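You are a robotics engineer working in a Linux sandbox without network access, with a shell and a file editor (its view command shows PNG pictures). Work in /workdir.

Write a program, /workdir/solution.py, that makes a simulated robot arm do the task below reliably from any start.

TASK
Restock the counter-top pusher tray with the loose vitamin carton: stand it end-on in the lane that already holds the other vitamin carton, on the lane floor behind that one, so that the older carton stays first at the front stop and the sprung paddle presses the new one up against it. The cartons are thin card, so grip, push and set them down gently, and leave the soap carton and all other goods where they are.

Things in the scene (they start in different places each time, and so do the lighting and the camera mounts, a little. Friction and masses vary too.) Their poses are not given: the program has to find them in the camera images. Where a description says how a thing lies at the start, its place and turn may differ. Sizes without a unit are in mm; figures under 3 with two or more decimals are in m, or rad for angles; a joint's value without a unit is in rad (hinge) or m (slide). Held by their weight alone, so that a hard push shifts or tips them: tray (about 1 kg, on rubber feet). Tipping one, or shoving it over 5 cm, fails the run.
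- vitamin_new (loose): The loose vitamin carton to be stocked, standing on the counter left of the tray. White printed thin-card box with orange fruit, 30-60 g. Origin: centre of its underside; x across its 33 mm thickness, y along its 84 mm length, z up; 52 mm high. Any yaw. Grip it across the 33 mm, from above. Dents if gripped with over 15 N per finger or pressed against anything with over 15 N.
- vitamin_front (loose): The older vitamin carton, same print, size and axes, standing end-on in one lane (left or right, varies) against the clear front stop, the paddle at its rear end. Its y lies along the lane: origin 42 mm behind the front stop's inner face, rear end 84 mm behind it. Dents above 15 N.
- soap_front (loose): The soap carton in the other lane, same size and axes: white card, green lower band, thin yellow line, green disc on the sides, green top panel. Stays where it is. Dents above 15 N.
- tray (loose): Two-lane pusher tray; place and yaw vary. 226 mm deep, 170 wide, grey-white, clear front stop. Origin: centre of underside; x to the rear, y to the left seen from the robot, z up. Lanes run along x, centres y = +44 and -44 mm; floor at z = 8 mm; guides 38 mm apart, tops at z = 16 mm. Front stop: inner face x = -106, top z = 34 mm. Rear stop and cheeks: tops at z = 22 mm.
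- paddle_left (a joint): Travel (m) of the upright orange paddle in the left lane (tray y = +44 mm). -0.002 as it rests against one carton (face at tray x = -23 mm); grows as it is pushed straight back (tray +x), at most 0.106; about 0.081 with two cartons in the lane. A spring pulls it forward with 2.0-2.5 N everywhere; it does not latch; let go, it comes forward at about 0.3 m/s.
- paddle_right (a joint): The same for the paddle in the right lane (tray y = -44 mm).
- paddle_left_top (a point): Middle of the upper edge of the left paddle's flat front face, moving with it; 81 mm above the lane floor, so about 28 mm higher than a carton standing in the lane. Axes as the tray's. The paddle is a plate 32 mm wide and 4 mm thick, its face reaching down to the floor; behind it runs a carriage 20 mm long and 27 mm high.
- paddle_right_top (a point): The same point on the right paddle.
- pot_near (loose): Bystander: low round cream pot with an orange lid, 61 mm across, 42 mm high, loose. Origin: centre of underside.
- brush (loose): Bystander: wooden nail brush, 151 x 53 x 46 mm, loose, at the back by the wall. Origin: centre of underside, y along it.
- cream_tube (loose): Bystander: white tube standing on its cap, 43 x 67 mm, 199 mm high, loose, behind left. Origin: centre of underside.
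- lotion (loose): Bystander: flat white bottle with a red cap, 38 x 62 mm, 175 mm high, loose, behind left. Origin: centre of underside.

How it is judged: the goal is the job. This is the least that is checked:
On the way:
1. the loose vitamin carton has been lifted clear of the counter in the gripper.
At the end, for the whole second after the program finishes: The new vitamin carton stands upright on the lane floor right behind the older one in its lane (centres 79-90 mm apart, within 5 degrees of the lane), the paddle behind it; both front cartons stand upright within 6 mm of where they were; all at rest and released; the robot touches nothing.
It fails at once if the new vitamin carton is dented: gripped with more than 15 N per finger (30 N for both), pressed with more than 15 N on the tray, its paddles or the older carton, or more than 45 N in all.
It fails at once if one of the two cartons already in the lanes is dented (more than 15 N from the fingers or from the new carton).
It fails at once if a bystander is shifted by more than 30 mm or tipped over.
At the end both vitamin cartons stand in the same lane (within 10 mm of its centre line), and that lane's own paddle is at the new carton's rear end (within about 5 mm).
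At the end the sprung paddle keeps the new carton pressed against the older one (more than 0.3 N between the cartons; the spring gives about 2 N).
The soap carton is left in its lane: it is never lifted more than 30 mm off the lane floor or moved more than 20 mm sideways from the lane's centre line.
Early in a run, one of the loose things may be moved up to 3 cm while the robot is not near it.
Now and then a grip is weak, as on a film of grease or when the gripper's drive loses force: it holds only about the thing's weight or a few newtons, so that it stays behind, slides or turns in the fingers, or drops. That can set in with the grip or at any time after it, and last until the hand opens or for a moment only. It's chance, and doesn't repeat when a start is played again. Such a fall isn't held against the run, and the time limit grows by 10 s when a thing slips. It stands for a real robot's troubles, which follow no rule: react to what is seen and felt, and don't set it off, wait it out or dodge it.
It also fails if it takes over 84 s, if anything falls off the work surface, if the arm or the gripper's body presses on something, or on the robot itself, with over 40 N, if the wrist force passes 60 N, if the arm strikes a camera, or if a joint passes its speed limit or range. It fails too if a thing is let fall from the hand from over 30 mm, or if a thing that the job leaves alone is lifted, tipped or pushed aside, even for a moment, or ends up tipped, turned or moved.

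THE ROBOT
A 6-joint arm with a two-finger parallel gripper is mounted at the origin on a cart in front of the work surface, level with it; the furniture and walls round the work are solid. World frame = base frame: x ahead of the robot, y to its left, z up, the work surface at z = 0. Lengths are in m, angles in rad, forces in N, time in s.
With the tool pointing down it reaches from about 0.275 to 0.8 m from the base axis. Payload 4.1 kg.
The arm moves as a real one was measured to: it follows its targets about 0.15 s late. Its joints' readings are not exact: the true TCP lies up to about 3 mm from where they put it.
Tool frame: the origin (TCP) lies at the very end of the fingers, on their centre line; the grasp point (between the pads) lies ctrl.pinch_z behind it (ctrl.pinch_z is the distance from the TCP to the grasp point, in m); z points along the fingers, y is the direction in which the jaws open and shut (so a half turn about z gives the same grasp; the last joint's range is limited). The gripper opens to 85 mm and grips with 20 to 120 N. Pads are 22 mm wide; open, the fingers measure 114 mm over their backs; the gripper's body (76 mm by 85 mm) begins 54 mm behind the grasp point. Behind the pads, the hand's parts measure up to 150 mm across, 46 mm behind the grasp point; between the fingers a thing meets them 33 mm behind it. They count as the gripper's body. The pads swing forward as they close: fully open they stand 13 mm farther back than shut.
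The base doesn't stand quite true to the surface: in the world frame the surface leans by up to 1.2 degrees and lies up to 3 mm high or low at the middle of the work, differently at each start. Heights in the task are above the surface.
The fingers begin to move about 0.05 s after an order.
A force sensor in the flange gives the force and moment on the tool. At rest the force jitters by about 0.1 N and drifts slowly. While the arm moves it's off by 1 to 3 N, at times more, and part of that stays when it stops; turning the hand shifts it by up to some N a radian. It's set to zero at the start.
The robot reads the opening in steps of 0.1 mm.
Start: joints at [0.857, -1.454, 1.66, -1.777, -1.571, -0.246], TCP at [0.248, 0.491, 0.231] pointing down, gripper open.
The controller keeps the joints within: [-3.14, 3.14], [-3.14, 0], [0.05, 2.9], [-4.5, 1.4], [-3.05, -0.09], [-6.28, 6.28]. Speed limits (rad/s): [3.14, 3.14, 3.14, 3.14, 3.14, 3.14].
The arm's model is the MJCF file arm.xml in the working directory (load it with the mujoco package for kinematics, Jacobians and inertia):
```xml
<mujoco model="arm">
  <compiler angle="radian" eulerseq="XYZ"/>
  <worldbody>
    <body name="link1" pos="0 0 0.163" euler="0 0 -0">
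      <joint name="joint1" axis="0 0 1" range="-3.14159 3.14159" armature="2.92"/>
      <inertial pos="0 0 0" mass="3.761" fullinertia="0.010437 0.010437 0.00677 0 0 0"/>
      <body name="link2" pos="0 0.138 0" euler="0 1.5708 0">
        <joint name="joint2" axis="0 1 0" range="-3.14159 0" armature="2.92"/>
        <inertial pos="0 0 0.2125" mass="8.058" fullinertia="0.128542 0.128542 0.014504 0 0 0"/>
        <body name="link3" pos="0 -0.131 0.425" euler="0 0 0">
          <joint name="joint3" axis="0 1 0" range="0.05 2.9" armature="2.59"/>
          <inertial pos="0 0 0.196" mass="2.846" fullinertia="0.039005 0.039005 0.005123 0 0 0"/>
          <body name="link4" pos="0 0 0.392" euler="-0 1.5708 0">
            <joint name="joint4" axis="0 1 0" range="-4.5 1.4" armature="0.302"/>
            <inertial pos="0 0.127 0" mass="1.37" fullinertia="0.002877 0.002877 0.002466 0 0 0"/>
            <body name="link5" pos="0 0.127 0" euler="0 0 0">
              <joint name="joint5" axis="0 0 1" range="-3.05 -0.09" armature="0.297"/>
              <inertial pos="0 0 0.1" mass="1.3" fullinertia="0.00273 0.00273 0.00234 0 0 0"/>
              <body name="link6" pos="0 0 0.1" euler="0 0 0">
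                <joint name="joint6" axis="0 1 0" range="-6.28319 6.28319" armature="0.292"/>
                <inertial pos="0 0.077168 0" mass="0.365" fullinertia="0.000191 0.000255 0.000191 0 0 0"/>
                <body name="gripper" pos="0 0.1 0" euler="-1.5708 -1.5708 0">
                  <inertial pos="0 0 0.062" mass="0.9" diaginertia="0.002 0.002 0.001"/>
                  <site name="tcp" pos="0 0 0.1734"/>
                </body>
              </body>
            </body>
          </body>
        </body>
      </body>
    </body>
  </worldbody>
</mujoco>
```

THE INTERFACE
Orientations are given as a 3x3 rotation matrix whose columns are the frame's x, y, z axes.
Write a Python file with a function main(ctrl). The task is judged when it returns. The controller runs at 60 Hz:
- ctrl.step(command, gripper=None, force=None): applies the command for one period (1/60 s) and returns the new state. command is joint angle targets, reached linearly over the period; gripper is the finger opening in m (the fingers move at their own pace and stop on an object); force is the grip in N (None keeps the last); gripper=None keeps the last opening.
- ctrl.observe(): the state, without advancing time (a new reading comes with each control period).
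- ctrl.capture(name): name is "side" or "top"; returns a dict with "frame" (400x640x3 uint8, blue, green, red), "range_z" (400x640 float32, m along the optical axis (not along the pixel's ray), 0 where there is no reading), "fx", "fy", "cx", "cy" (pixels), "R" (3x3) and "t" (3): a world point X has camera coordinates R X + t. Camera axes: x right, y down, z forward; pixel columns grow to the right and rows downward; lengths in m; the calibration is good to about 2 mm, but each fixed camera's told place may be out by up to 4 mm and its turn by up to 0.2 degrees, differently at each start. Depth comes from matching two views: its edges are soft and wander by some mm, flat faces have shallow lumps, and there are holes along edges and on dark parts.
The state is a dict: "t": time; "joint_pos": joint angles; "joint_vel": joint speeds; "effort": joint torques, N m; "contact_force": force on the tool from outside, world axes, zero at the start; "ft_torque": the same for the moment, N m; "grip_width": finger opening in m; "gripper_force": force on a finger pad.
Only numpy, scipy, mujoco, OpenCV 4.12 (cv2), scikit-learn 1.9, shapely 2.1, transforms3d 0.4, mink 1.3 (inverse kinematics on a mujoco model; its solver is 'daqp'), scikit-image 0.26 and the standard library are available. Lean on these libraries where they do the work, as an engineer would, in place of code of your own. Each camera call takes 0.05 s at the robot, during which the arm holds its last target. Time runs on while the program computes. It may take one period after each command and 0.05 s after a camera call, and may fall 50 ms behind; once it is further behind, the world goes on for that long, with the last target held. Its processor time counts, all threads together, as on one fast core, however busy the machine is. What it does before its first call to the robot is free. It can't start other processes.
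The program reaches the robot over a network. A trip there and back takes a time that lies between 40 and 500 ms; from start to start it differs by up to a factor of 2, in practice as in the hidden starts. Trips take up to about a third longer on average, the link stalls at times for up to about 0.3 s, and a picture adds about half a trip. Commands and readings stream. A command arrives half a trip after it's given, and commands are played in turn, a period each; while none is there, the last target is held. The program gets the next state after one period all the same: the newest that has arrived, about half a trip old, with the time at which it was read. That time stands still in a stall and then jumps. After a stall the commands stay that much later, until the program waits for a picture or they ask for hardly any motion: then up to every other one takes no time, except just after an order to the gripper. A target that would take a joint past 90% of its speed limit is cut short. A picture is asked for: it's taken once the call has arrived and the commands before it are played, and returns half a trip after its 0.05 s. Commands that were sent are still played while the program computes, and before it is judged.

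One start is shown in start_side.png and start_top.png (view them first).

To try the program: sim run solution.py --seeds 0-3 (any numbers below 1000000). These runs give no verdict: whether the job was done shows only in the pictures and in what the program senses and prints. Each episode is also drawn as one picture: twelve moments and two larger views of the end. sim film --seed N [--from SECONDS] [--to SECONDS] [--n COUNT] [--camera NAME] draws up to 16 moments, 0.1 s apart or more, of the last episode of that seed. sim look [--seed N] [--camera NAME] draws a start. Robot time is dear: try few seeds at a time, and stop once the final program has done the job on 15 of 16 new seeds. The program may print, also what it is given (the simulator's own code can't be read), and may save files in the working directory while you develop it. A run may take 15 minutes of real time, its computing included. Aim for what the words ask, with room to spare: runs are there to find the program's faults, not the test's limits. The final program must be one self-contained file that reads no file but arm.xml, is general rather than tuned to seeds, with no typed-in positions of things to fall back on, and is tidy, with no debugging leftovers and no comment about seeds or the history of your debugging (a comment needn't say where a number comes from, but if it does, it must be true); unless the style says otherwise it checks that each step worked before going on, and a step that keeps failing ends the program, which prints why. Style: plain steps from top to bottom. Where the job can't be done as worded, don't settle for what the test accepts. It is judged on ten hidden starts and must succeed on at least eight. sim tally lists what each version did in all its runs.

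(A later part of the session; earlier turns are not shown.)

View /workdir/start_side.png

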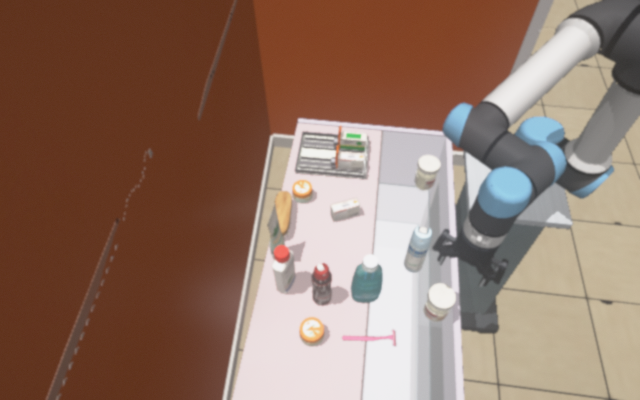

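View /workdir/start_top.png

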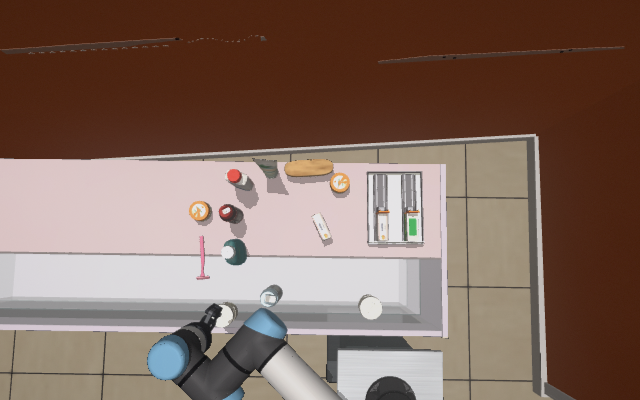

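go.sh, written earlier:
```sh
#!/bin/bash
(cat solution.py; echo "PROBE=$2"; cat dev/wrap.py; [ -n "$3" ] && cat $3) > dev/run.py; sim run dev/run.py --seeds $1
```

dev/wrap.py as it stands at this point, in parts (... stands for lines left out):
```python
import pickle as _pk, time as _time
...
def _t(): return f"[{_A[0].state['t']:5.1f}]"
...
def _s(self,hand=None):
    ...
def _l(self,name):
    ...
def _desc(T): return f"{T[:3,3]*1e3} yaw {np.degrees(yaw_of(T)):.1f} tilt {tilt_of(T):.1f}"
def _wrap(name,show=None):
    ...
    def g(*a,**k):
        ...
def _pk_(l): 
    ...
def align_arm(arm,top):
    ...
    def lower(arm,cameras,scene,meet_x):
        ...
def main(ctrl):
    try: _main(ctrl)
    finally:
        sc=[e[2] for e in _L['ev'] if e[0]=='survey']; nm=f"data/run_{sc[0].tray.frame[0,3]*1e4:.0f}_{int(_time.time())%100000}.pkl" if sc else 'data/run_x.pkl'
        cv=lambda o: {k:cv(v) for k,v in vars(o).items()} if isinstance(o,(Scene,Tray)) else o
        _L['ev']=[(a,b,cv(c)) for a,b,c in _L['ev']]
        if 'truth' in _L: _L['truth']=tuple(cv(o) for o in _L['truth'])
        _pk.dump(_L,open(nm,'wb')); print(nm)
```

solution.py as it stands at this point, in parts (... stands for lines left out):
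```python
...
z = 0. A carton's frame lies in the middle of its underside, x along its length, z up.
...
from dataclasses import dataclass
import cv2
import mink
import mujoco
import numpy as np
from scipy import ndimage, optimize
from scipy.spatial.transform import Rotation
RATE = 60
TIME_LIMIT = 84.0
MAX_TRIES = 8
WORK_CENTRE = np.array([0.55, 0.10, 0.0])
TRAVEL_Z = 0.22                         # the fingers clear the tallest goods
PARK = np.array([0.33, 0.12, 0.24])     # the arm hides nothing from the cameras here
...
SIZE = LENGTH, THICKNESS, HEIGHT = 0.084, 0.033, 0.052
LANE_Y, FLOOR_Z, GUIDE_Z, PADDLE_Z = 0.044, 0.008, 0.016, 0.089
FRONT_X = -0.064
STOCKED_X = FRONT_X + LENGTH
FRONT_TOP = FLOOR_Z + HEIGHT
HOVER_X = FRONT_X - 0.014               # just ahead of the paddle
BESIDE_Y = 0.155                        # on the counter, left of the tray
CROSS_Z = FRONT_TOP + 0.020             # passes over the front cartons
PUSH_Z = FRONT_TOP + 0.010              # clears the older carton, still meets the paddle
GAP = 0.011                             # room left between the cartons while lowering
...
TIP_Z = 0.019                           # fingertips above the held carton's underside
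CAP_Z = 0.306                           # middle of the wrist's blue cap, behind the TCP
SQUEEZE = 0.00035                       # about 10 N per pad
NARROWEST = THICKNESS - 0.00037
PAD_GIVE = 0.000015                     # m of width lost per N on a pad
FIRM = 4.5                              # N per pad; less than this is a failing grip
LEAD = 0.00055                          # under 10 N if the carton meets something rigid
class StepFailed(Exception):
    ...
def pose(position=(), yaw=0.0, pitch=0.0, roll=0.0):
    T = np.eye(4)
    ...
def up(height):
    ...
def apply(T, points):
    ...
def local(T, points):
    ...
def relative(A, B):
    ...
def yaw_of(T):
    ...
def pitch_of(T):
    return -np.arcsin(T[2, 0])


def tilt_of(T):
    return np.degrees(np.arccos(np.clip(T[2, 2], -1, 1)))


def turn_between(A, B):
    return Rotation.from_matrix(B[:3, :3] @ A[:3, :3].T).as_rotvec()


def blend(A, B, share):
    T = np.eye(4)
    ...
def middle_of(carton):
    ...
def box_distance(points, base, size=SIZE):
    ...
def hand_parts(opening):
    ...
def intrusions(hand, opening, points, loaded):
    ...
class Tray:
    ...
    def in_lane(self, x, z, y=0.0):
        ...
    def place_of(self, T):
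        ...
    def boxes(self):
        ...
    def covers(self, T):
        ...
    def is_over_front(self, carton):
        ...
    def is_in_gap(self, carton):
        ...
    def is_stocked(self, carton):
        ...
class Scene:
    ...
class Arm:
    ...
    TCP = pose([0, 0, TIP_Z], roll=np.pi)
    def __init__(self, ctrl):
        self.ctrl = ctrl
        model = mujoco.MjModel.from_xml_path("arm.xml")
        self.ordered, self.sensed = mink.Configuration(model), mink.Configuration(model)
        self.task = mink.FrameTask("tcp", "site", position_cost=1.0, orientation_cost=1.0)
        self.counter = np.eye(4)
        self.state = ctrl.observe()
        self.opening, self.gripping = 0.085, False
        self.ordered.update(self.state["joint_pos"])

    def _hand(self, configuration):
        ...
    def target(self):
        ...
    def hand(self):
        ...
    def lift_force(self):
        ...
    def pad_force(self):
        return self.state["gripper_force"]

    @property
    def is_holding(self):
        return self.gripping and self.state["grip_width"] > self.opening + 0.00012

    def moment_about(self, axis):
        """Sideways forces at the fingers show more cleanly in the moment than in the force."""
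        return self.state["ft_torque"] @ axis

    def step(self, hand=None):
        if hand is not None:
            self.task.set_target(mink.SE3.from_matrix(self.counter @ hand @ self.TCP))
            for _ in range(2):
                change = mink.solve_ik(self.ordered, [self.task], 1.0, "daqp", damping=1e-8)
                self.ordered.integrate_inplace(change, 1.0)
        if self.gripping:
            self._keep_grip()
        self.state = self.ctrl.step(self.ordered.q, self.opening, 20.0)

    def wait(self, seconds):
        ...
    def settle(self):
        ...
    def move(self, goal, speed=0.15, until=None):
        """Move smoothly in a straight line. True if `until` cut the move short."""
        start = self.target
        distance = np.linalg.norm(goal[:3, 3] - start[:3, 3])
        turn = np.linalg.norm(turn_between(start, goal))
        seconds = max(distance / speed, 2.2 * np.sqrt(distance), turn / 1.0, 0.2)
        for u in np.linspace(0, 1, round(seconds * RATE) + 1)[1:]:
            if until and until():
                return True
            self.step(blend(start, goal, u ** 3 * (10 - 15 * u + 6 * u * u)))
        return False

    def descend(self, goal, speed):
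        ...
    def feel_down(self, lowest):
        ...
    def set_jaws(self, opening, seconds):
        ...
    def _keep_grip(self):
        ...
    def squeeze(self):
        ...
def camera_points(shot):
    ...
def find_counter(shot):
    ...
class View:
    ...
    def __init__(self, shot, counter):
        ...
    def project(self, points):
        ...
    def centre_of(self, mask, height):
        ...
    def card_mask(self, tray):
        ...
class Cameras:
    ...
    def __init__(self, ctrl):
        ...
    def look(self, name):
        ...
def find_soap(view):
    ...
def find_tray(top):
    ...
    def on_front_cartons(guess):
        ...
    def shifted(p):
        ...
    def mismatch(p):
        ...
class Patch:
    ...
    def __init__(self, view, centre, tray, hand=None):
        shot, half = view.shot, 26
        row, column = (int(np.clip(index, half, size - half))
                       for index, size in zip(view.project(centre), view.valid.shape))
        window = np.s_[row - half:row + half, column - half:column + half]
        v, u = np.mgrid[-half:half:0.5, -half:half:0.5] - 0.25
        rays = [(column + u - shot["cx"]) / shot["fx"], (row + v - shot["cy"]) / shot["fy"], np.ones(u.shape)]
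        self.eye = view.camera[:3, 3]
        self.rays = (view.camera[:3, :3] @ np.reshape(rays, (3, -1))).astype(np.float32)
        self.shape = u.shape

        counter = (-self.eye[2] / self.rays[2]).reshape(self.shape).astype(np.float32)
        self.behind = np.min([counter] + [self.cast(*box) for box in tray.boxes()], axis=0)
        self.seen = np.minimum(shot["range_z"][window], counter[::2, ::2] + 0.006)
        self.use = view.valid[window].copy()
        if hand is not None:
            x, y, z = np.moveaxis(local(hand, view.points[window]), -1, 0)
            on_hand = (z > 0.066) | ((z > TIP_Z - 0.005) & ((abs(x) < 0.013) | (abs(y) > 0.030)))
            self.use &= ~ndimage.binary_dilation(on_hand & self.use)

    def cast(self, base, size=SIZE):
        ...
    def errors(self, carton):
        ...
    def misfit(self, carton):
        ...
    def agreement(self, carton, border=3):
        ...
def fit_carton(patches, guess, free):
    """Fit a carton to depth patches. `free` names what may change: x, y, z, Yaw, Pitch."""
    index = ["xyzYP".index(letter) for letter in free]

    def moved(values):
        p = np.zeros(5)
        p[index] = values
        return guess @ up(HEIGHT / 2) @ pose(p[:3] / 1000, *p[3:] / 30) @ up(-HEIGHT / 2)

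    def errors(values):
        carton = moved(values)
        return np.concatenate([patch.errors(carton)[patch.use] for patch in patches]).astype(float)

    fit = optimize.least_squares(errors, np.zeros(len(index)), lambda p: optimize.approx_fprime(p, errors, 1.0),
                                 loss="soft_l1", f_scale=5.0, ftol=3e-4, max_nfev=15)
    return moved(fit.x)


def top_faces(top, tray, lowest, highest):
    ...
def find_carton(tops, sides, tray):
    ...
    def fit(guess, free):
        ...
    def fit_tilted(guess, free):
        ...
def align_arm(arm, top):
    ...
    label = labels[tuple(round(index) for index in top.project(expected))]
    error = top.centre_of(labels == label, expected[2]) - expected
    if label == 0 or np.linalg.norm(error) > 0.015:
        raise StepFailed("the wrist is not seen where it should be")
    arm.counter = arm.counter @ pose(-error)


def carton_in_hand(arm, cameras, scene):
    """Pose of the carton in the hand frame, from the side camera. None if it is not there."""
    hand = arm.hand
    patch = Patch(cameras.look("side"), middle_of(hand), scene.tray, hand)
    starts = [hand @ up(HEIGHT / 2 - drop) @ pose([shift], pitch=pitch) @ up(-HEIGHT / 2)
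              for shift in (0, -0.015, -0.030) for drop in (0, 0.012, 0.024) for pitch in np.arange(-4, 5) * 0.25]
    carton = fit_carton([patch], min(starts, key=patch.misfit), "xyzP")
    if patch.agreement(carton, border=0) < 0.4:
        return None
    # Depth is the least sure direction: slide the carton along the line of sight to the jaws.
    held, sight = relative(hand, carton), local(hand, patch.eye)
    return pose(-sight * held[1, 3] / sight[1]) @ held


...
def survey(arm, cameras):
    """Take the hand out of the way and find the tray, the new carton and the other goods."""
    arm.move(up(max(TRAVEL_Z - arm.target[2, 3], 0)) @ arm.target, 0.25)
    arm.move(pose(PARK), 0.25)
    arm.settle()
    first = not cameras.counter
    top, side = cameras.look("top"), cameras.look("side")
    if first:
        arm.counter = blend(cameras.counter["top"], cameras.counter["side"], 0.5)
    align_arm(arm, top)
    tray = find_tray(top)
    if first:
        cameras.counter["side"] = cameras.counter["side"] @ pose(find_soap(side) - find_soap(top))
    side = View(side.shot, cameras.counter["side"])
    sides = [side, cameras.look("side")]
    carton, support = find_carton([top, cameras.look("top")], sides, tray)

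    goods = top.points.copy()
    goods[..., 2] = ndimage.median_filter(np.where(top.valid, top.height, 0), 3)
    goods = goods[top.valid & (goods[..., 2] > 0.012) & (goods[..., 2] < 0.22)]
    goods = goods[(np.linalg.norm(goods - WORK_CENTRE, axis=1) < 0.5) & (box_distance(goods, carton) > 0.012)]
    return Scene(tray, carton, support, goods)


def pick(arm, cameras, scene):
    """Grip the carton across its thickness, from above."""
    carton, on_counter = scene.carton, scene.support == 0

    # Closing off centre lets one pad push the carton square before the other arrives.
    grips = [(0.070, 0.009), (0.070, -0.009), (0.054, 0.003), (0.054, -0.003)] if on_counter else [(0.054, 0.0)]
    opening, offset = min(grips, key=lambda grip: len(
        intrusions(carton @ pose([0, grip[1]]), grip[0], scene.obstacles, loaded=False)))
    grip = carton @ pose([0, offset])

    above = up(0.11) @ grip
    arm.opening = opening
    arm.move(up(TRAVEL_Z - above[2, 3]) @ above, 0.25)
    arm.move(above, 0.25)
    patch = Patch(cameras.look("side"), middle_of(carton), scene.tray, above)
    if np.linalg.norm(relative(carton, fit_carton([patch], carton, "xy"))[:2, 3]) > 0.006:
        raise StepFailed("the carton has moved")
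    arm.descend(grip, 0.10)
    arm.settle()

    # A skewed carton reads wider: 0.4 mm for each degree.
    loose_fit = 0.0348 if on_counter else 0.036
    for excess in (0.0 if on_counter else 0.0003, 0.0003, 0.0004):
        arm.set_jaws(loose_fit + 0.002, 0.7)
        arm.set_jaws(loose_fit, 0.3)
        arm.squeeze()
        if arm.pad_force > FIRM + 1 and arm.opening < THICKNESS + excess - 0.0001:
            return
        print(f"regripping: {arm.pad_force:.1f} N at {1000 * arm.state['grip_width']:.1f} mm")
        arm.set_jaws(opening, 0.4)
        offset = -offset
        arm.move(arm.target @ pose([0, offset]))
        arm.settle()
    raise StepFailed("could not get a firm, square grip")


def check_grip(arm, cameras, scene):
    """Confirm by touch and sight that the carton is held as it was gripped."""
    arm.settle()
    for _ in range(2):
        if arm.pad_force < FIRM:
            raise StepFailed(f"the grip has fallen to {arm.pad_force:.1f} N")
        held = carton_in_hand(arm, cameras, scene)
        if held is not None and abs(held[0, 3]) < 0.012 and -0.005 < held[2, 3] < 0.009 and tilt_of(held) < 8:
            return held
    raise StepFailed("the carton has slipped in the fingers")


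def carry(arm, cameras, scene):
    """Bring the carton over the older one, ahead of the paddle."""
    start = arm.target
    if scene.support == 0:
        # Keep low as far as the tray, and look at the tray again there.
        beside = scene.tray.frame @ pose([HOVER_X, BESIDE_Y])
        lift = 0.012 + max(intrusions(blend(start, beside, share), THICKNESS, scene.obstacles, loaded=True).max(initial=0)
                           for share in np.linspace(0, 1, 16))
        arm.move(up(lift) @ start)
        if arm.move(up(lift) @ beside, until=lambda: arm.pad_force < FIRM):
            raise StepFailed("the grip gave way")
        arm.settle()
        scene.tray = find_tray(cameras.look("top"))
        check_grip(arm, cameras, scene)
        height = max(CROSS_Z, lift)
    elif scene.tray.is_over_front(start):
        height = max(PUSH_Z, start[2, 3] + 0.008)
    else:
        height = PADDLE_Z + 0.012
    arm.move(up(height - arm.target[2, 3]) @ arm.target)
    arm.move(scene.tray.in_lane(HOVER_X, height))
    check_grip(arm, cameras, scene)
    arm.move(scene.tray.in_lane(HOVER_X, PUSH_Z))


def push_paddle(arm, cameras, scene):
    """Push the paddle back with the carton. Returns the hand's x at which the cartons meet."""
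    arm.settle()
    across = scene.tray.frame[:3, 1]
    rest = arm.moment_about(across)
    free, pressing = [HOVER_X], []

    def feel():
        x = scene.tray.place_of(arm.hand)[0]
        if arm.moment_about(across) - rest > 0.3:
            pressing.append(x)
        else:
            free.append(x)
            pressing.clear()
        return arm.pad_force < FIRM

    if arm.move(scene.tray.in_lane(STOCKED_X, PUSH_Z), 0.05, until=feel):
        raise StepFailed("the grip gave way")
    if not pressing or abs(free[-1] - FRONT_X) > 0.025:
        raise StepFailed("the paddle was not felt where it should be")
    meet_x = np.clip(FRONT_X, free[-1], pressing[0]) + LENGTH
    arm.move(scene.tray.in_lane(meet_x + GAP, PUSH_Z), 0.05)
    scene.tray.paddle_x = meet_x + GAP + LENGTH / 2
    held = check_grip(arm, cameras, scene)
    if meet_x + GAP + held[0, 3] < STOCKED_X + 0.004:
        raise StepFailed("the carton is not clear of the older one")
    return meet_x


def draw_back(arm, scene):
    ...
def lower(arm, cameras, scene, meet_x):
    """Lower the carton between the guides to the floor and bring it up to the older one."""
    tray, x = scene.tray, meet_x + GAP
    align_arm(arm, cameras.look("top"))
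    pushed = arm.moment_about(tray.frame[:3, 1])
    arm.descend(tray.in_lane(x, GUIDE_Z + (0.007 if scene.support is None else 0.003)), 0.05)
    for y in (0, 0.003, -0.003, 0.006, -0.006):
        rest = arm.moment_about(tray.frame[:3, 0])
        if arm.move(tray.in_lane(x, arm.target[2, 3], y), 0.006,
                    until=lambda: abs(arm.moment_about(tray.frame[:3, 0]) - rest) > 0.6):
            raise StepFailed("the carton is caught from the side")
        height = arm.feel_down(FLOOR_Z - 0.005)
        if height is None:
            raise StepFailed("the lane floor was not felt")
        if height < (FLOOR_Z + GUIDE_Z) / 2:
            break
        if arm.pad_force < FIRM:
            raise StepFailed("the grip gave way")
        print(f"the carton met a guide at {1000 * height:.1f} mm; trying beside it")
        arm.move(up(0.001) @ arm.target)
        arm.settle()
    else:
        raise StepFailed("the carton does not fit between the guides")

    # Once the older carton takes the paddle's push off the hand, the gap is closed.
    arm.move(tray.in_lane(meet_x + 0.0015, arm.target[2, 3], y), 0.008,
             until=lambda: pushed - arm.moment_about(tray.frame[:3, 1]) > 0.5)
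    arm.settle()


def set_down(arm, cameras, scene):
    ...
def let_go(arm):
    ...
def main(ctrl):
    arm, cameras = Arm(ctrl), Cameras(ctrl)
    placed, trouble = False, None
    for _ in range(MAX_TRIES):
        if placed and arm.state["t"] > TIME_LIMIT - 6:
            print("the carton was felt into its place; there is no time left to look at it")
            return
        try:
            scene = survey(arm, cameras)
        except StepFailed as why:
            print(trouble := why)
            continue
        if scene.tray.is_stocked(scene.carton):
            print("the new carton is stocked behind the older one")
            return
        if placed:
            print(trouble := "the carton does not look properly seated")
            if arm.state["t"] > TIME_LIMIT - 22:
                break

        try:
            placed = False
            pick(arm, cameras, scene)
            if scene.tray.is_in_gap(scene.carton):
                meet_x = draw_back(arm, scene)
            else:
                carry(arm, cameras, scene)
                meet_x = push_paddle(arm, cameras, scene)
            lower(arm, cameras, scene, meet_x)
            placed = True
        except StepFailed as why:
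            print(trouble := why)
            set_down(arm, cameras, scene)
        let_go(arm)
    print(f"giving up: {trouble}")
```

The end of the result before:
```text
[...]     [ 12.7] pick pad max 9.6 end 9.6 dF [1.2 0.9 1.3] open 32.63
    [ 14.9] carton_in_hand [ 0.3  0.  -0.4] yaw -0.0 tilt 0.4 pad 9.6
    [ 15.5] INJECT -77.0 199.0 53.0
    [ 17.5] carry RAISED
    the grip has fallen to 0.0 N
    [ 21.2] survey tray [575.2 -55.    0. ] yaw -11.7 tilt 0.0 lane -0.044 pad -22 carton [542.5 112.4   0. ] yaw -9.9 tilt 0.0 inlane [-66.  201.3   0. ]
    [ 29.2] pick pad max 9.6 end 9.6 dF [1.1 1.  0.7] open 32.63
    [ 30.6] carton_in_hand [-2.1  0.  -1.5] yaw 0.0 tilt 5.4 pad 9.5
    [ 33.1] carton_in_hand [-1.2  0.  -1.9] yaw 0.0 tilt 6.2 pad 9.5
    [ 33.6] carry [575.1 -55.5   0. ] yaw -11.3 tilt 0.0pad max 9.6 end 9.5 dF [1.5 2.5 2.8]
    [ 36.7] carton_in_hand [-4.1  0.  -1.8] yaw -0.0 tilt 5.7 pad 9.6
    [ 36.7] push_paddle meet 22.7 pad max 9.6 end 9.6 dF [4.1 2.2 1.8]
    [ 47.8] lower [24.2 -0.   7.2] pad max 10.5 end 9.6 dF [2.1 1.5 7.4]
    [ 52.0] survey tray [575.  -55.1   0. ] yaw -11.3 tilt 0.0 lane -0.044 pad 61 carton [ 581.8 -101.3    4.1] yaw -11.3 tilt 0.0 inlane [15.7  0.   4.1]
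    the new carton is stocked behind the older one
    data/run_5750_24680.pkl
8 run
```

```bash
cd /workdir; python - <<'E'
s=open('solution.py').read()
def rep(a,b):
    global s
    assert s.count(a)==1,a
    s=s.replace(a,b)
def between(a,b,new):
    global s
    i=s.index(a); j=s.index(b,i); s=s[:i]+new+s[j:]
rep('''        self.use = view.valid[window].copy()
''','''        too_tall = view.valid[window] & (view.height[window] > centre[2] + 0.05)
        self.use = view.valid[window] & ~ndimage.binary_dilation(too_tall, iterations=2)
''')
rep("on_hand & self.use","on_hand & view.valid[window]")
rep('loss="soft_l1", f_scale=5.0, ftol=3e-4, max_nfev=15','loss="cauchy", f_scale=12.0, ftol=3e-4, max_nfev=20')
between("    grips = [(0.070","    opening, offset = min(",'''    if on_counter:
        grips = [(0.070, 0.009), (0.070, -0.009), (0.054, 0.004), (0.054, -0.004)]
    elif scene.support is not None:
        y = local(scene.tray.frame, carton[:3, 3])[1]
        grips = [(0.062, np.copysign(0.007, np.copysign(LANE_Y, y) - y))]
    else:
        grips = [(0.054, 0.0)]
''')
rep("loose_fit = 0.0348 if on_counter else 0.036","loose_fit = 0.0348 if offset else 0.036")
rep("(0.0 if on_counter else 0.0003, 0.0003, 0.0004)","(0.0 if offset else 0.0003, 0.0003, 0.0004)")
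rep("    carton, on_counter = scene.carton, scene.support == 0\n","    carton = scene.carton\n")
rep("    if on_counter:\n        grips","    if scene.support == 0:\n        grips")
rep('''    patch = Patch(cameras.look("side"), middle_of(carton), scene.tray, above)
    if np.linalg.norm(relative(carton, fit_carton([patch], carton, "xy"))[:2, 3]) > 0.006:
        raise StepFailed("the carton has moved")
''','''    if not seen_before:
        patch = Patch(cameras.look("side"), middle_of(carton), scene.tray)
        if distance_between(carton, fit_carton([patch], carton, "xy")) > 0.006:
            raise StepFailed("the carton has moved")
''')
rep('''def pick(arm, cameras, scene):
    """Grip the carton across its thickness, from above."""''','''def pick(arm, cameras, scene, seen_before):
    """Grip the carton across its thickness, from above.

    Unless two surveys have found it in the same place, look once more before reaching down.
    """''')
rep('''def turn_between(''','''def distance_between(A, B):
    return np.linalg.norm(B[:3, 3] - A[:3, 3])


def turn_between(''')
rep("distance = np.linalg.norm(goal[:3, 3] - start[:3, 3])","distance = distance_between(start, goal)")
rep("    placed, trouble = False, None\n","    placed, scene, trouble = False, None, None\n")
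rep("            scene = survey(arm, cameras)\n","            earlier, scene = scene, survey(arm, cameras)\n")
rep("            pick(arm, cameras, scene)\n","            pick(arm, cameras, scene, earlier is not None and distance_between(earlier.carton, scene.carton) < 0.005)\n")
# grip failing = low for a while
rep("        self.opening, self.gripping = 0.085, False\n","        self.opening, self.gripping, self.weak_steps = 0.085, False, 0\n")
rep('''        self.state = self.ctrl.step(self.ordered.q, self.opening, 20.0)
''','''        self.state = self.ctrl.step(self.ordered.q, self.opening, 20.0)
        self.weak_steps = self.weak_steps + 1 if self.pad_force < FIRM else 0
''')
rep('''    def moment_about(''','''    def grip_is_failing(self):
        """The pad force is low, and has been for longer than it takes to close up on a carton."""
        return self.weak_steps > 0.5 * RATE

    def moment_about(''')
rep("until=lambda: arm.pad_force < FIRM","until=arm.grip_is_failing")
rep("        return arm.pad_force < FIRM\n","        return arm.grip_is_failing()\n")
rep('''        if arm.pad_force < FIRM:
            raise StepFailed("the grip gave way")''','''        if arm.grip_is_failing():
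            raise StepFailed("the grip gave way")''')
rep('''    arm.settle()
    for _ in range(2):
        if arm.pad_force < FIRM:
            raise StepFailed(f"the grip has fallen to {arm.pad_force:.1f} N")
''','''    arm.settle()
    while arm.pad_force < FIRM:
        if arm.grip_is_failing():
            raise StepFailed(f"the grip has fallen to {arm.pad_force:.1f} N")
        arm.step()
    for _ in range(2):
''')
open('solution.py','w').write(s)
w=open('dev/wrap.py').read()
w=w.replace("_pk.dump(_L,open(nm,'wb'))","_L['shots']=_L['shots'][:22]; _pk.dump(_L,open(nm,'wb'))")
open('dev/wrap.py','w').write(w)
E
mkdir -p data/r3; mv data/run_* data/r3; ls -S data/r3 -l | head -3; python - <<'E'
import glob,pickle,os
for f in glob.glob('/workdir/data/r3/*'):
    try: pickle.load(open(f,'rb'))
    except Exception: os.remove(f)
E
cat > dev/t10.py <<'E'
import sys,time; sys.path.insert(0,'.')
from solution import *
import solution as S, pickle,glob
np.set_printoptions(precision=1,suppress=True,linewidth=200)
class A: pass
H=[]
for f in sorted(glob.glob('data/r?/run*')):
    L=pickle.load(open(f,'rb')); sh=L['shots']; side_c=[s[3] for s in sh if s[1]=='side'][-1]; i=0; C=None; print(f[-14:-10],end=' ')
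    while i<len(sh):
        if sh[i][0]=='survey' and i+3<len(sh):
            vs={n:[View(s[2],s[3] if n=='top' else side_c) for s in sh[i:i+4] if s[1]==n] for n in('top','side')}; i+=4
            tr=find_tray(vs['top'][0])
            try: C,sup=find_carton(vs['top'],vs['side'],tr); print('S' if not tr.is_in_gap(C) else f'G{C[2,3]*1e3:.1f}{tr.is_stocked(C)}',end=' ')
            except StepFailed: print('F',end=' ')
            continue
        if sh[i][0]=='pick' and C is not None:
            print('m%.1f'%(1e3*distance_between(C,fit_carton([Patch(View(sh[i][2],side_c),middle_of(C),tr)],C,'xy'))),end=' ')
        if sh[i][0]=='carton_in_hand':
            a=A(); a.hand=sh[i][4]; a.look=lambda n:View(sh[i][2],side_c); a.tray=Tray(tr.frame,tr.lane_y,max(-.022,tr.place_of(a.hand)[0]+.042))
            h=carton_in_hand(a,a,a); 
            if h is None: print('None',end=' ')
            else:
                print('h(%.0f %.0f %.0f)'%(*h[[0,2],3]*1e3,np.degrees(pitch_of(h))),end=' ')
                if abs(h[0,3])<.02: H.append([*h[[0,2],3]*1e3,np.degrees(pitch_of(h))])
        i+=1
    print()
print(np.mean(H,0),np.std(H,0))
E
python dev/t10.py
```

```text
total 382312
-rw-r--r-- 1 agent agent 67108864 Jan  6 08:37 run_5817_24623.pkl
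-rw-r--r-- 1 agent agent 62402790 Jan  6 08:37 run_5835_24674.pkl
5576 S m22.1 S m1.3 h(-3 -1 4) h(3 -2 0) h(4 -2 -2) G6.0True 
5592 S m20.5 S m1.6 h(-2 1 3) h(-4 -0 5) h(-4 2 2) G8.9True 
5652 F S m0.7 h(2 0 0) h(1 2 5) h(1 5 1) G9.0True 
5668 S m17.8 S m2.4 h(-2 2 1) h(-0 -2 -4) h(-3 0 2) G5.0True 
5735 S m25.5 S m1.5 h(0 0 3) h(1 1 3) h(1 3 -2) G6.2True 
5740 S m28.0 S m2.6 h(3 3 -7) h(-0 2 -1) h(4 5 -2) G7.4True 
5803 S m17.1 S m2.9 h(2 0 -1) h(-2 1 -1) h(-2 4 3) G8.0True m0.8 
5863 S m27.9 S m1.4 h(3 3 -3) h(2 2 -1) h(-1 2 3) G7.0True 
5880 S m17.1 S m1.0 h(1 2 -2) h(0 3 -0) h(1 1 -1) G4.5True m4.9 G5.2True m6.3 G5.8True m5.7 
5894 S m17.9 S m1.3 h(-2 1 3) h(-1 2 1) h(-1 4 1) G6.1True 
5896 F S m2.9 h(-3 -2 4) h(-1 0 -2) h(0 3 -1) G7.5True 
5942 S m24.4 S m2.1 h(6 -0 -1) h(4 -0 2) h(4 5 2) G7.5True 
5745 S 
5779 S m22.2 S m0.1 h(4 -2 -5) h(-3 -1 -1) h(0 1 2) G8.6True m11.5 
5816 S m29.8 S 
5849 S m17.8 S m1.3 h(1 4 1) h(1 4 -3) h(-0 0 0) G6.6True 
5872 S m18.7 S m3.4 h(-0 0 -2) F 
5877 S m28.1 S m2.1 S m1.6 h(-1 -1 6) h(0 -0 -0) h(2 3 2) G7.5True 
5898 S m21.7 S m3.8 h(-4 1 0) h(-3 0 3) S m1.7 h(-1 -1 0) h(-0 0 0) G6.2True 
5928 F S m1.0 h(-2 1 -0) h(-1 1 0) S m1.4 S 
5711 S m19.6 S m1.0 h(-2 1 2) h(-2 -1 1) h(-3 3 1) G5.9True 
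5711 S m28.7 S m2.9 h(-0 -0 0) S m1.5 S m3.9 S m2.6 S m4.5 
5744 F S m1.4 h(2 4 -1) h(2 2 -1) h(5 2 -5) G5.2True 
5750 F S m3.0 h(0 -0 1) S m1.5 h(-2 -2 5) h(-2 -1 -3) h(-6 -1 8) G5.2True 
5779 S m22.6 S m2.6 h(3 -3 -6) h(-1 1 -6) h(-39 -12 -3) S m2.3 h(3 -0 -5) h(6 -3 -1) G8.9True 
5835 S m23.4 S m1.9 h(-3 1 8) h(3 2 -5) h(4 2 -5) h(-31 -18 4) S m1.3 S m1.6 h(3 -8 -1) h(1 -0 0) h(-3 1 3) S m1.5 
5849 S m18.7 S m1.0 h(2 5 -7) h(2 3 -7) h(-0 0 -0) G6.4True 
[ 0.2  0.9 -0. ] [2.4 2.2 3.2]
```

```bash
cd /workdir; python - <<'E'
s=open('solution.py').read()
s=s.replace("    if not seen_before:\n","    if scene.support == 0 and not seen_before:\n").replace("-0.005 < held[2, 3] < 0.009 and tilt_of(held) < 8","-0.006 < held[2, 3] < 0.009 and tilt_of(held) < 10")
open('solution.py','w').write(s)
E
dev/go.sh 18 0 | grep -v -e align -e 'pick RAISED' -e 'pad max 0.0'
cat > dev/cases.txt <<'E'
[('push_paddle','x>-60',.45,.5),('carry','z>79 and y<3',2,99),('lower','z<62',2,99)]
E
rm -rf dev/lock; mkdir dev/lock; dev/go.sh 20-22 0 dev/inj.py | grep -v -e align -e drawn -e 'pick RAISED' -e 'pad max 0.0' -e peaks_
```

```text
seed 18: ran (47.42 s, 0.82 s of it while the program computed)
  peaks (forces smoothed over 0.04 s; joint_speed as a share of its limit): {'wrist_N': 6.99, 'joint_speed': 0.37}
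  printed:
    [  2.0] survey RAISED
    the new carton is not seen standing anywhere; it may have fallen over
    [  4.8] survey tray [581.7 -42.5   0. ] yaw -11.9 tilt 0.0 lane 0.044 pad -24 carton [606.9 360.8   0. ] yaw 54.0 tilt 0.0 inlane [-58.6 355.9   0. ]
    the carton has moved
    [ 11.5] survey tray [581.7 -42.5   0. ] yaw -11.9 tilt 0.0 lane 0.044 pad -23 carton [606.3 360.5   0. ] yaw 53.3 tilt 0.0 inlane [-59.2 355.4   0. ]
    [ 20.1] pick pad max 10.1 end 10.1 dF [0.5 0.7 2. ] open 32.63
    [ 23.6] carton_in_hand [-2.5  0.  -1.6] yaw -0.0 tilt 4.1 pad 10.1
    [ 25.3] carton_in_hand [-5.3  0.  -0.3] yaw 0.0 tilt 1.2 pad 10.1
    [ 26.2] carry [581.6 -42.8   0. ] yaw -11.7 tilt 0.0pad max 10.1 end 10.1 dF [4.5 4.1 3.7]
    [ 29.4] carton_in_hand [-2.5  0.  -1.8] yaw -0.0 tilt 1.0 pad 10.2
    [ 29.4] push_paddle meet 22.7 pad max 10.2 end 10.2 dF [3.8 1.6 2.4]
    [ 40.5] lower [24.2 -0.   8. ] pad max 11.0 end 10.2 dF [1.6 1.7 6.3]
    [ 44.6] survey tray [581.5 -42.6   0. ] yaw -11.9 tilt 0.0 lane 0.044 pad 58 carton [605.2  -2.6   5.7] yaw -11.9 tilt 0.0 inlane [14.9  0.   5.7]
    the new carton is stocked behind the older one
    data/run_5817_24807.pkl
seed 18 drawn, picture: /workdir/pics/film_53_18.png
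1 run
seed 20: ran (83.57 s, 0.47 s of it while the program computed)
  peaks (forces smoothed over 0.04 s; joint_speed as a share of its limit): {'wrist_N': 7.07, 'joint_speed': 0.69}
  printed:
    CASE ('lower', 'z<62', 2, 99)
    [  2.0] survey tray [583.5 -49.7   0. ] yaw -6.5 tilt 0.0 lane -0.044 pad -23 carton [472.8 233.1   0. ] yaw -73.8 tilt 0.0 inlane [-141.9  312.5    0. ]
    the carton has moved
    [  8.8] survey tray [583.6 -49.7   0. ] yaw -6.5 tilt 0.0 lane -0.044 pad -23 carton [471.9 209.    0. ] yaw -74.6 tilt 0.0 inlane [-140.2  288.4    0. ]
    [ 18.3] pick pad max 9.4 end 9.4 dF [1.1 0.6 1.9] open 32.63
    [ 20.7] carton_in_hand [-2.3 -0.   1.6] yaw 0.0 tilt 3.8 pad 9.3
    [ 23.3] carton_in_hand [0.7 0.  2.4] yaw -0.0 tilt 3.2 pad 9.3
    [ 23.9] carry [583.6 -49.5   0. ] yaw -6.6 tilt 0.0pad max 9.4 end 9.3 dF [3.1 9.5 4.8]
    [ 27.1] carton_in_hand [-1.1  0.   4.4] yaw -0.0 tilt 2.9 pad 9.3
    [ 27.1] push_paddle meet 19.6 pad max 9.4 end 9.3 dF [4.5 1.2 1.7]
    [ 28.1] INJECT 32.0 -4.0 61.0
    [ 39.8] lower RAISED
    the lane floor was not felt
    [ 44.3] survey tray [583.5 -49.7   0. ] yaw -6.4 tilt 0.0 lane -0.044 pad -23 carton [494.3 -82.2  60. ] yaw -4.4 tilt 0.0 inlane [-85.    1.8  60. ]
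    [ 53.0] pick pad max 8.8 end 8.8 dF [0.7 0.8 1.5] open 32.63
    [ 53.9] carton_in_hand [ 1.2  0.  -3.6] yaw -0.0 tilt 0.0 pad 8.8
    [ 54.5] carry [583.5 -49.7   0. ] yaw -6.4 tilt 0.0pad max 8.8 end 8.8 dF [1.3 1.3 3.3]
    [ 57.2] carton_in_hand [0.  0.  3.2] yaw -0.0 tilt 2.9 pad 8.8
    [ 57.2] push_paddle meet 20.0 pad max 8.9 end 8.8 dF [4.3 1.6 1.8]
    the carton met a guide at 15.7 mm; trying beside it
    the carton met a guide at 15.8 mm; trying beside it
    [ 76.3] lower [21.5 -3.   8. ] pad max 9.7 end 8.8 dF [2.1 2.2 6.9]
    [ 80.6] survey tray [583.5 -49.7   0. ] yaw -6.6 tilt 0.0 lane -0.044 pad 60 carton [598.4 -95.7   6.5] yaw -6.6 tilt 0.0 inlane [20.1 -0.   6.5]
    the new carton is stocked behind the older one
    data/run_5835_24868.pkl
seed 21: ran (56.15 s, 0.65 s of it while the program computed)
  peaks (forces smoothed over 0.04 s; joint_speed as a share of its limit): {'wrist_N': 6.96, 'joint_speed': 0.37}
  printed:
    CASE ('push_paddle', 'x>-60', 0.45, 0.5)
    [  2.0] survey tray [571.1  16.1   0. ] yaw -11.9 tilt 0.0 lane 0.044 pad -21 carton [521.7 250.4   0. ] yaw 10.2 tilt 0.0 inlane [-96.7 175.1   0. ]
    the carton has moved
    [  7.7] survey tray [571.1  16.2   0. ] yaw -11.9 tilt 0.0 lane 0.044 pad -21 carton [535.6 224.1   0. ] yaw 9.0 tilt 0.0 inlane [-77.6 152.1   0. ]
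    [ 15.7] pick pad max 9.3 end 9.3 dF [1.2 0.8 1.8] open 32.63
    [ 17.3] carton_in_hand [-0.  0. -0.] yaw 0.0 tilt 0.0 pad 9.3
    [ 19.3] carton_in_hand [2.9 0.  1. ] yaw -0.0 tilt 6.4 pad 9.3
    [ 19.8] carry [571.1  16.    0. ] yaw -11.9 tilt 0.0pad max 9.3 end 9.3 dF [2.  2.3 2.7]
    [ 20.8] INJECT -59.0 -0.0 70.0
    [ 22.1] push_paddle RAISED
    the paddle was not felt where it should be
    [ 22.4] carton_in_hand [-36.    0.  -11.2] yaw 0.0 tilt 3.1 pad 7.2
    [ 23.8] set_down pad max 7.3 end 7.2 dF [3.6 1.2 1.7]
    [ 27.5] survey tray [571.  16.   0.] yaw -11.8 tilt 0.0 lane 0.044 pad -21 carton [513.2  75.6  60. ] yaw -9.4 tilt 0.0 inlane [-68.8   2.5  60. ]
    [ 35.1] pick pad max 10.4 end 10.4 dF [0.8 1.4 1.4] open 32.63
    [ 36.0] carton_in_hand [ 4.1  0.  -0.3] yaw 0.0 tilt 6.5 pad 10.4
    [ 36.5] carry [571.  16.   0.] yaw -11.8 tilt 0.0pad max 10.4 end 10.4 dF [1.3 1.2 2.6]
    [ 39.2] carton_in_hand [2.  0.  0.1] yaw 0.0 tilt 1.4 pad 10.4
    [ 39.2] push_paddle meet 20.6 pad max 10.6 end 10.4 dF [4.1 2.  2.1]
    [ 49.4] lower [22.1 -0.   8.1] pad max 11.4 end 10.5 dF [2.1 1.  6.5]
    [ 53.5] survey tray [571.   16.4   0. ] yaw -12.0 tilt 0.0 lane 0.044 pad 62 carton [599.3  55.4   6.8] yaw -12.0 tilt 0.0 inlane [19.5 -0.   6.8]
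    the new carton is stocked behind the older one
    data/run_5711_24856.pkl
seed 22: ran (53.13 s, 0.47 s of it while the program computed)
  peaks (forces smoothed over 0.04 s; joint_speed as a share of its limit): {'wrist_N': 7.01, 'joint_speed': 0.37}
  printed:
    CASE ('carry', 'z>79 and y<3', 2, 99)
    [  2.0] survey tray [571.1 -12.4   0. ] yaw 4.3 tilt 0.0 lane 0.044 pad -22 carton [535.5 303.1  -0. ] yaw 7.1 tilt 0.0 inlane [-11.8 273.2  -0. ]
    the carton has moved
    [  8.2] survey tray [571.2 -12.4   0. ] yaw 4.4 tilt 0.0 lane 0.044 pad -22 carton [553.8 291.8   0. ] yaw 5.3 tilt 0.0 inlane [  5.7 260.6   0. ]
    [ 16.4] pick pad max 9.2 end 9.2 dF [1.2 0.9 1.4] open 32.73
    [ 18.5] carton_in_hand [-2.9  0.  -1.6] yaw -0.0 tilt 1.4 pad 9.2
    [ 20.0] INJECT -78.0 2.0 80.0
    [ 20.8] carry RAISED
    the grip has fallen to 0.0 N
    [ 24.4] survey tray [571.1 -12.4   0. ] yaw 4.4 tilt 0.0 lane 0.044 pad -22 carton [489.   25.9  60. ] yaw 5.7 tilt 0.0 inlane [-78.9   0.5  60. ]
    [ 31.9] pick pad max 9.4 end 9.4 dF [0.7 1.  0.8] open 32.63
    [ 32.7] carton_in_hand [-0.3  0.  -1.8] yaw -0.0 tilt 2.2 pad 9.4
    [ 33.2] carry [571.1 -12.4   0. ] yaw 4.4 tilt 0.0pad max 9.4 end 9.4 dF [1.2 1.4 2.3]
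    [ 35.9] carton_in_hand [-1.6  0.   3.5] yaw 0.0 tilt 2.5 pad 9.5
    [ 35.9] push_paddle meet 20.6 pad max 9.5 end 9.5 dF [3.2 1.4 2.4]
    [ 46.4] lower [22.1 -0.   7.9] pad max 10.3 end 9.5 dF [1.9 1.2 7.9]
    [ 50.4] survey tray [571.1 -12.3   0. ] yaw 4.3 tilt 0.0 lane 0.044 pad 60 carton [586.6  33.    6.3] yaw 4.3 tilt 0.0 inlane [18.8 -0.   6.3]
    the new carton is stocked behind the older one
    data/run_5711_24856.pkl
3 run
```

```bash
cd /workdir; mkdir -p data/r4; mv data/run_* data/r4; cat > dev/t11.py <<'E'
import sys,time; sys.path.insert(0,'.')
from solution import *
import solution as S, pickle,glob
np.set_printoptions(precision=1,suppress=True,linewidth=200)
ims=[];rows=[]
for f in sorted(glob.glob('data/r1/run*'))+glob.glob('data/r4/run_5835*'):
    L=pickle.load(open(f,'rb')); sh=L['shots']
    tr=find_tray(View(*[s for s in sh if s[0]=='carry'][0][2:4]))
    s=[s for s in sh if s[0]=='lower'][0]; v=View(s[2],s[3]); handW=s[5]@s[4]
    if 'truth' in L:
        y,t0,cn=L['truth']; W=cn@t0['frame']@pose([.025,t0['lane_y']+y*1e-3,.01])
    else: W=None
    X=apply(s[4],np.array([0,0,TIP_Z+CAP_Z])); r,c=[round(a) for a in v.project(X)]
    blue=(v.hue>85)&(v.hue<115)&(v.saturation>45)&(v.value>35); lab,_=ndimage.label(ndimage.binary_fill_holes(ndimage.binary_opening(blue,np.ones((3,3))))); m=lab==lab[r,c]
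    core=ndimage.binary_erosion(m,iterations=7)&v.valid; zt=np.median(v.height[core]); dz=zt-(s[4][2,3]+TIP_Z+.3295)
    b=m&(v.value>.8*np.median(v.value[core])); b=ndimage.binary_fill_holes(b)
    ests=[v.centre_of(m,X[2]),v.centre_of(m,X[2]+dz),v.centre_of(b,X[2]+.021),v.centre_of(b,X[2]+.021+dz)]
    ey=[(e-X)@tr.frame[:3,1]*1e3 for e in ests]
    tru=np.nan if W is None else -tr.place_of(np.linalg.inv(s[5])@W)[1]*1e3
    print(f[-14:-10],tr.lane_y,round(np.degrees(yaw_of(tr.frame))),'dz %.1f'%(dz*1e3),np.array(ey),'truth %.1f'%tru,np.array(ey)-tru, 'soap',(local(tr.frame,find_soap(View(sh[0][2],sh[0][3])))[1]+tr.lane_y)*1e3)
    rows.append(np.array(ey)-tru)
    im=cv2.resize(v.shot['frame'][r-28:r+28,c-28:c+28],None,fx=5,fy=5,interpolation=0)
    for k,col in((m,(0,0,255)),(b,(0,255,255))): cv2.drawContours(im,cv2.findContours(cv2.resize(k[r-28:r+28,c-28:c+28].astype(np.uint8),None,fx=5,fy=5,interpolation=0),0,1)[0],-1,col)
    ims.append(im)
print(np.nanmean(rows,0),np.nanstd(rows,0).round(2).tolist())
cv2.imwrite('pics/v.png',np.vstack([np.hstack(ims[:7]),np.hstack(ims[6:13])]))
E
python dev/t11.py; sim film --seed 18 --from 14.5 --to 22.5 --n 12 --camera side
```

View /workdir/pics/v.png

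```text
5576 0.044 -5 dz -0.7 [-0.7 -0.8 -2.1 -2.2] truth 0.0 [-0.7 -0.8 -2.1 -2.2] soap -0.3558577195084539
5592 -0.044 2 dz 5.8 [-1.5  0.2 -0.7  1.1] truth -1.9 [0.4 2.1 1.2 2.9] soap 0.15891743069718772
5652 0.044 9 dz -0.5 [-0.9 -1.   2.   1.9] truth -2.0 [1.  0.9 4.  3.9] soap 0.26773156920014557
5668 -0.044 -14 dz 0.5 [-1.7 -1.6  0.4  0.5] truth -2.0 [0.3 0.4 2.4 2.5] soap 1.2695917851247782
5735 -0.044 13 dz -0.7 [-0.7 -0.9 -1.4 -1.6] truth -0.9 [ 0.2  0.  -0.5 -0.7] soap -0.8396709643424677
5740 0.044 -14 dz -0.7 [-1.  -1.1  1.2  1.1] truth -3.0 [2.  1.9 4.2 4.1] soap 1.7317949639075667
5803 0.044 -9 dz -1.5 [-1.7 -2.  -1.5 -1.8] truth -1.1 [-0.7 -1.  -0.4 -0.7] soap 0.6806228073543141
5863 0.044 -6 dz 0.0 [-2.3 -2.3 -2.9 -2.9] truth -1.5 [-0.8 -0.8 -1.4 -1.4] soap -0.08515061769944626
5880 -0.044 -8 dz 2.3 [-0.8 -0.2 -0.8 -0.2] truth -0.8 [0.  0.6 0.  0.6] soap 0.25477124198284434
5894 0.044 8 dz -1.7 [-1.1 -1.5 -1.5 -1.8] truth -1.2 [ 0.1 -0.3 -0.2 -0.6] soap -0.04897649754651706
5896 0.044 8 dz 5.6 [-2.1 -1.  -1.6 -0.5] truth -1.3 [-0.8  0.4 -0.3  0.9] soap -0.20126472286029207
5942 0.044 -3 dz 5.6 [-1.2 -0.8 -0.8 -0.5] truth -1.1 [-0.1  0.3  0.3  0.6] soap 0.6746736259845079
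5835 -0.044 -7 dz 4.8 [-4.4 -3.  -3.6 -2.2] truth nan [nan nan nan nan] soap 0.41185616242026685
[0.1 0.3 0.6 0.8] [0.78, 0.94, 1.9, 2.01]
picture: /workdir/pics/part_0_18.png
```

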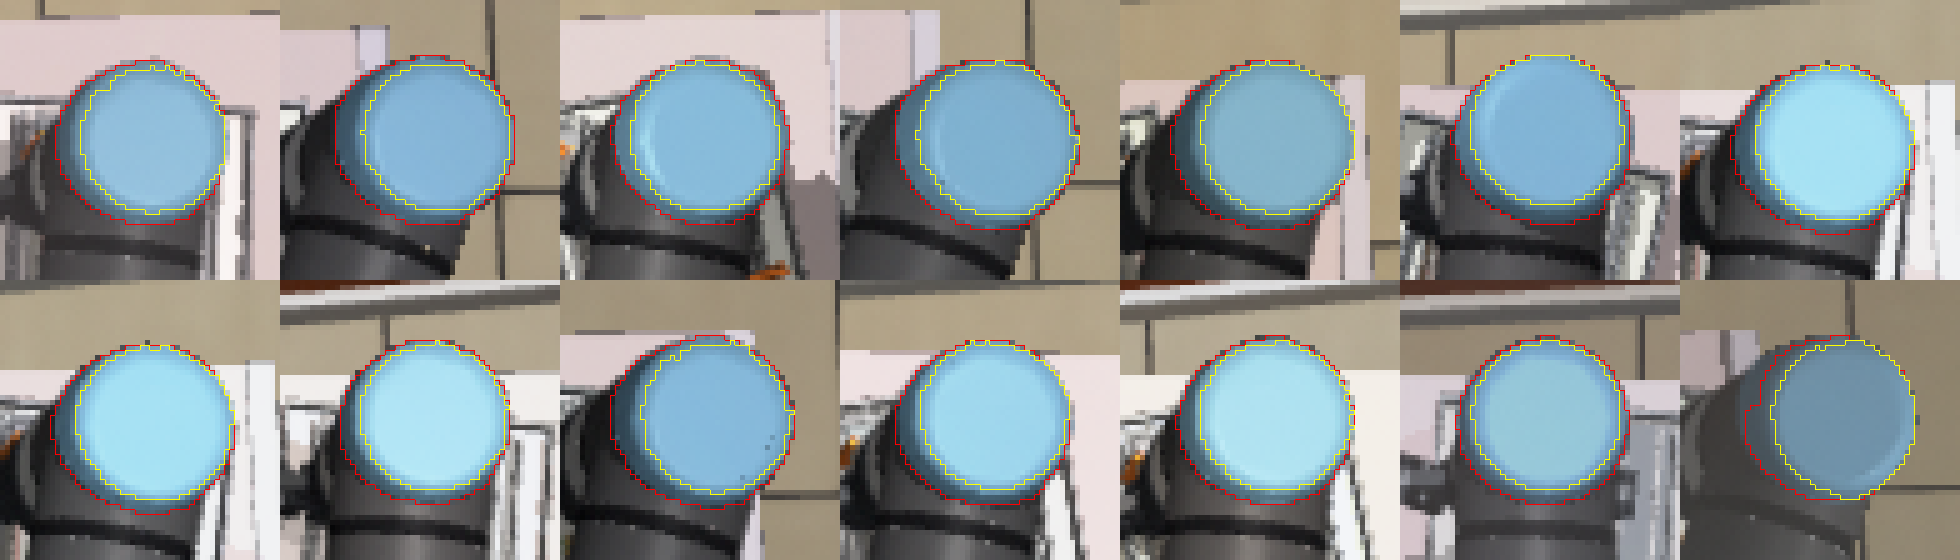

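```bash
cd /workdir; python - <<'E'
s=open('dev/t11.py').read()
a=s.index("    core=");b=s.index("    ey=")
s=s[:a]+'''    dz=0; ests=[]
    from skimage.morphology import convex_hull_image
    for th,hull in ((45,0),(35,0),(28,0),(20,0),(45,1),(35,1),(28,1)):
        blue=(v.hue>85)&(v.hue<115)&(v.saturation>th)&(v.value>30); lab,_=ndimage.label(ndimage.binary_fill_holes(ndimage.binary_opening(blue,np.ones((3,3))))); b=lab==lab[r,c]
        if hull: b=convex_hull_image(b)
        ests.append(v.centre_of(b,X[2]))
'''+s[b:]
s=s.replace(", 'soap',(local(tr.frame,find_soap(View(sh[0][2],sh[0][3])))[1]+tr.lane_y)*1e3)",")")
open('dev/t11.py','w').write(s)
E
python dev/t11.py
```

View /workdir/pics/part_0_18.png

```text
5576 0.044 -5 dz 0.0 [-0.7 -0.9 -0.9 -1.  -0.7 -0.9 -1.1] truth 0.0 [-0.7 -0.9 -0.9 -1.  -0.7 -1.  -1.1]
5592 -0.044 2 dz 0.0 [-1.5 -1.2 -1.  -1.  -1.6 -1.2 -1.1] truth -1.9 [0.4 0.6 0.8 0.9 0.3 0.6 0.7]
5652 0.044 9 dz 0.0 [-0.9 -0.7 -0.7 -0.8 -0.9 -0.8 -0.8] truth -2.0 [1.  1.3 1.3 1.2 1.1 1.2 1.2]
5668 -0.044 -14 dz 0.0 [-1.7 -1.4 -1.2 -1.1 -1.8 -1.3 -1.1] truth -2.0 [0.3 0.6 0.9 1.  0.3 0.7 0.9]
5735 -0.044 13 dz 0.0 [-0.7 -0.6 -0.5 -0.6 -0.6 -0.6 -0.5] truth -0.9 [0.2 0.3 0.4 0.3 0.3 0.3 0.4]
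5740 0.044 -14 dz 0.0 [-1.  -1.1 -1.2 -1.2 -0.9 -1.1 -1.2] truth -3.0 [2.  1.9 1.8 1.8 2.  1.9 1.8]
5803 0.044 -9 dz 0.0 [-1.7 -1.6 -1.6 -1.6 -1.6 -1.5 -1.5] truth -1.1 [-0.7 -0.6 -0.5 -0.6 -0.5 -0.4 -0.5]
5863 0.044 -6 dz 0.0 [-2.3 -2.1 -2.1 -2.  -2.3 -2.  -2. ] truth -1.5 [-0.8 -0.6 -0.6 -0.5 -0.8 -0.6 -0.5]
5880 -0.044 -8 dz 0.0 [-0.7 -0.7 -0.7 -0.6 -0.8 -0.7 -0.8] truth -0.8 [0.1 0.1 0.1 0.2 0.  0.1 0. ]
5894 0.044 8 dz 0.0 [-1.1 -1.2 -1.1 -1.  -1.1 -1.1 -1. ] truth -1.2 [0.1 0.1 0.2 0.2 0.1 0.1 0.3]
5896 0.044 8 dz 0.0 [-2.1 -2.1 -2.1 -2.1 -2.1 -2.1 -2. ] truth -1.3 [-0.8 -0.8 -0.7 -0.7 -0.7 -0.8 -0.7]
5942 0.044 -3 dz 0.0 [-1.2 -1.1 -1.1 -1.1 -1.1 -1.1 -1.1] truth -1.1 [-0.1  0.   0.   0.  -0.  -0.   0. ]
5835 -0.044 -7 dz 0.0 [-4.4 -2.7 -2.6 -2.4 -4.1 -2.6 -2.5] truth nan [nan nan nan nan nan nan nan]
[0.1 0.2 0.2 0.2 0.1 0.2 0.2] [0.78, 0.81, 0.8, 0.82, 0.78, 0.8, 0.8]
```

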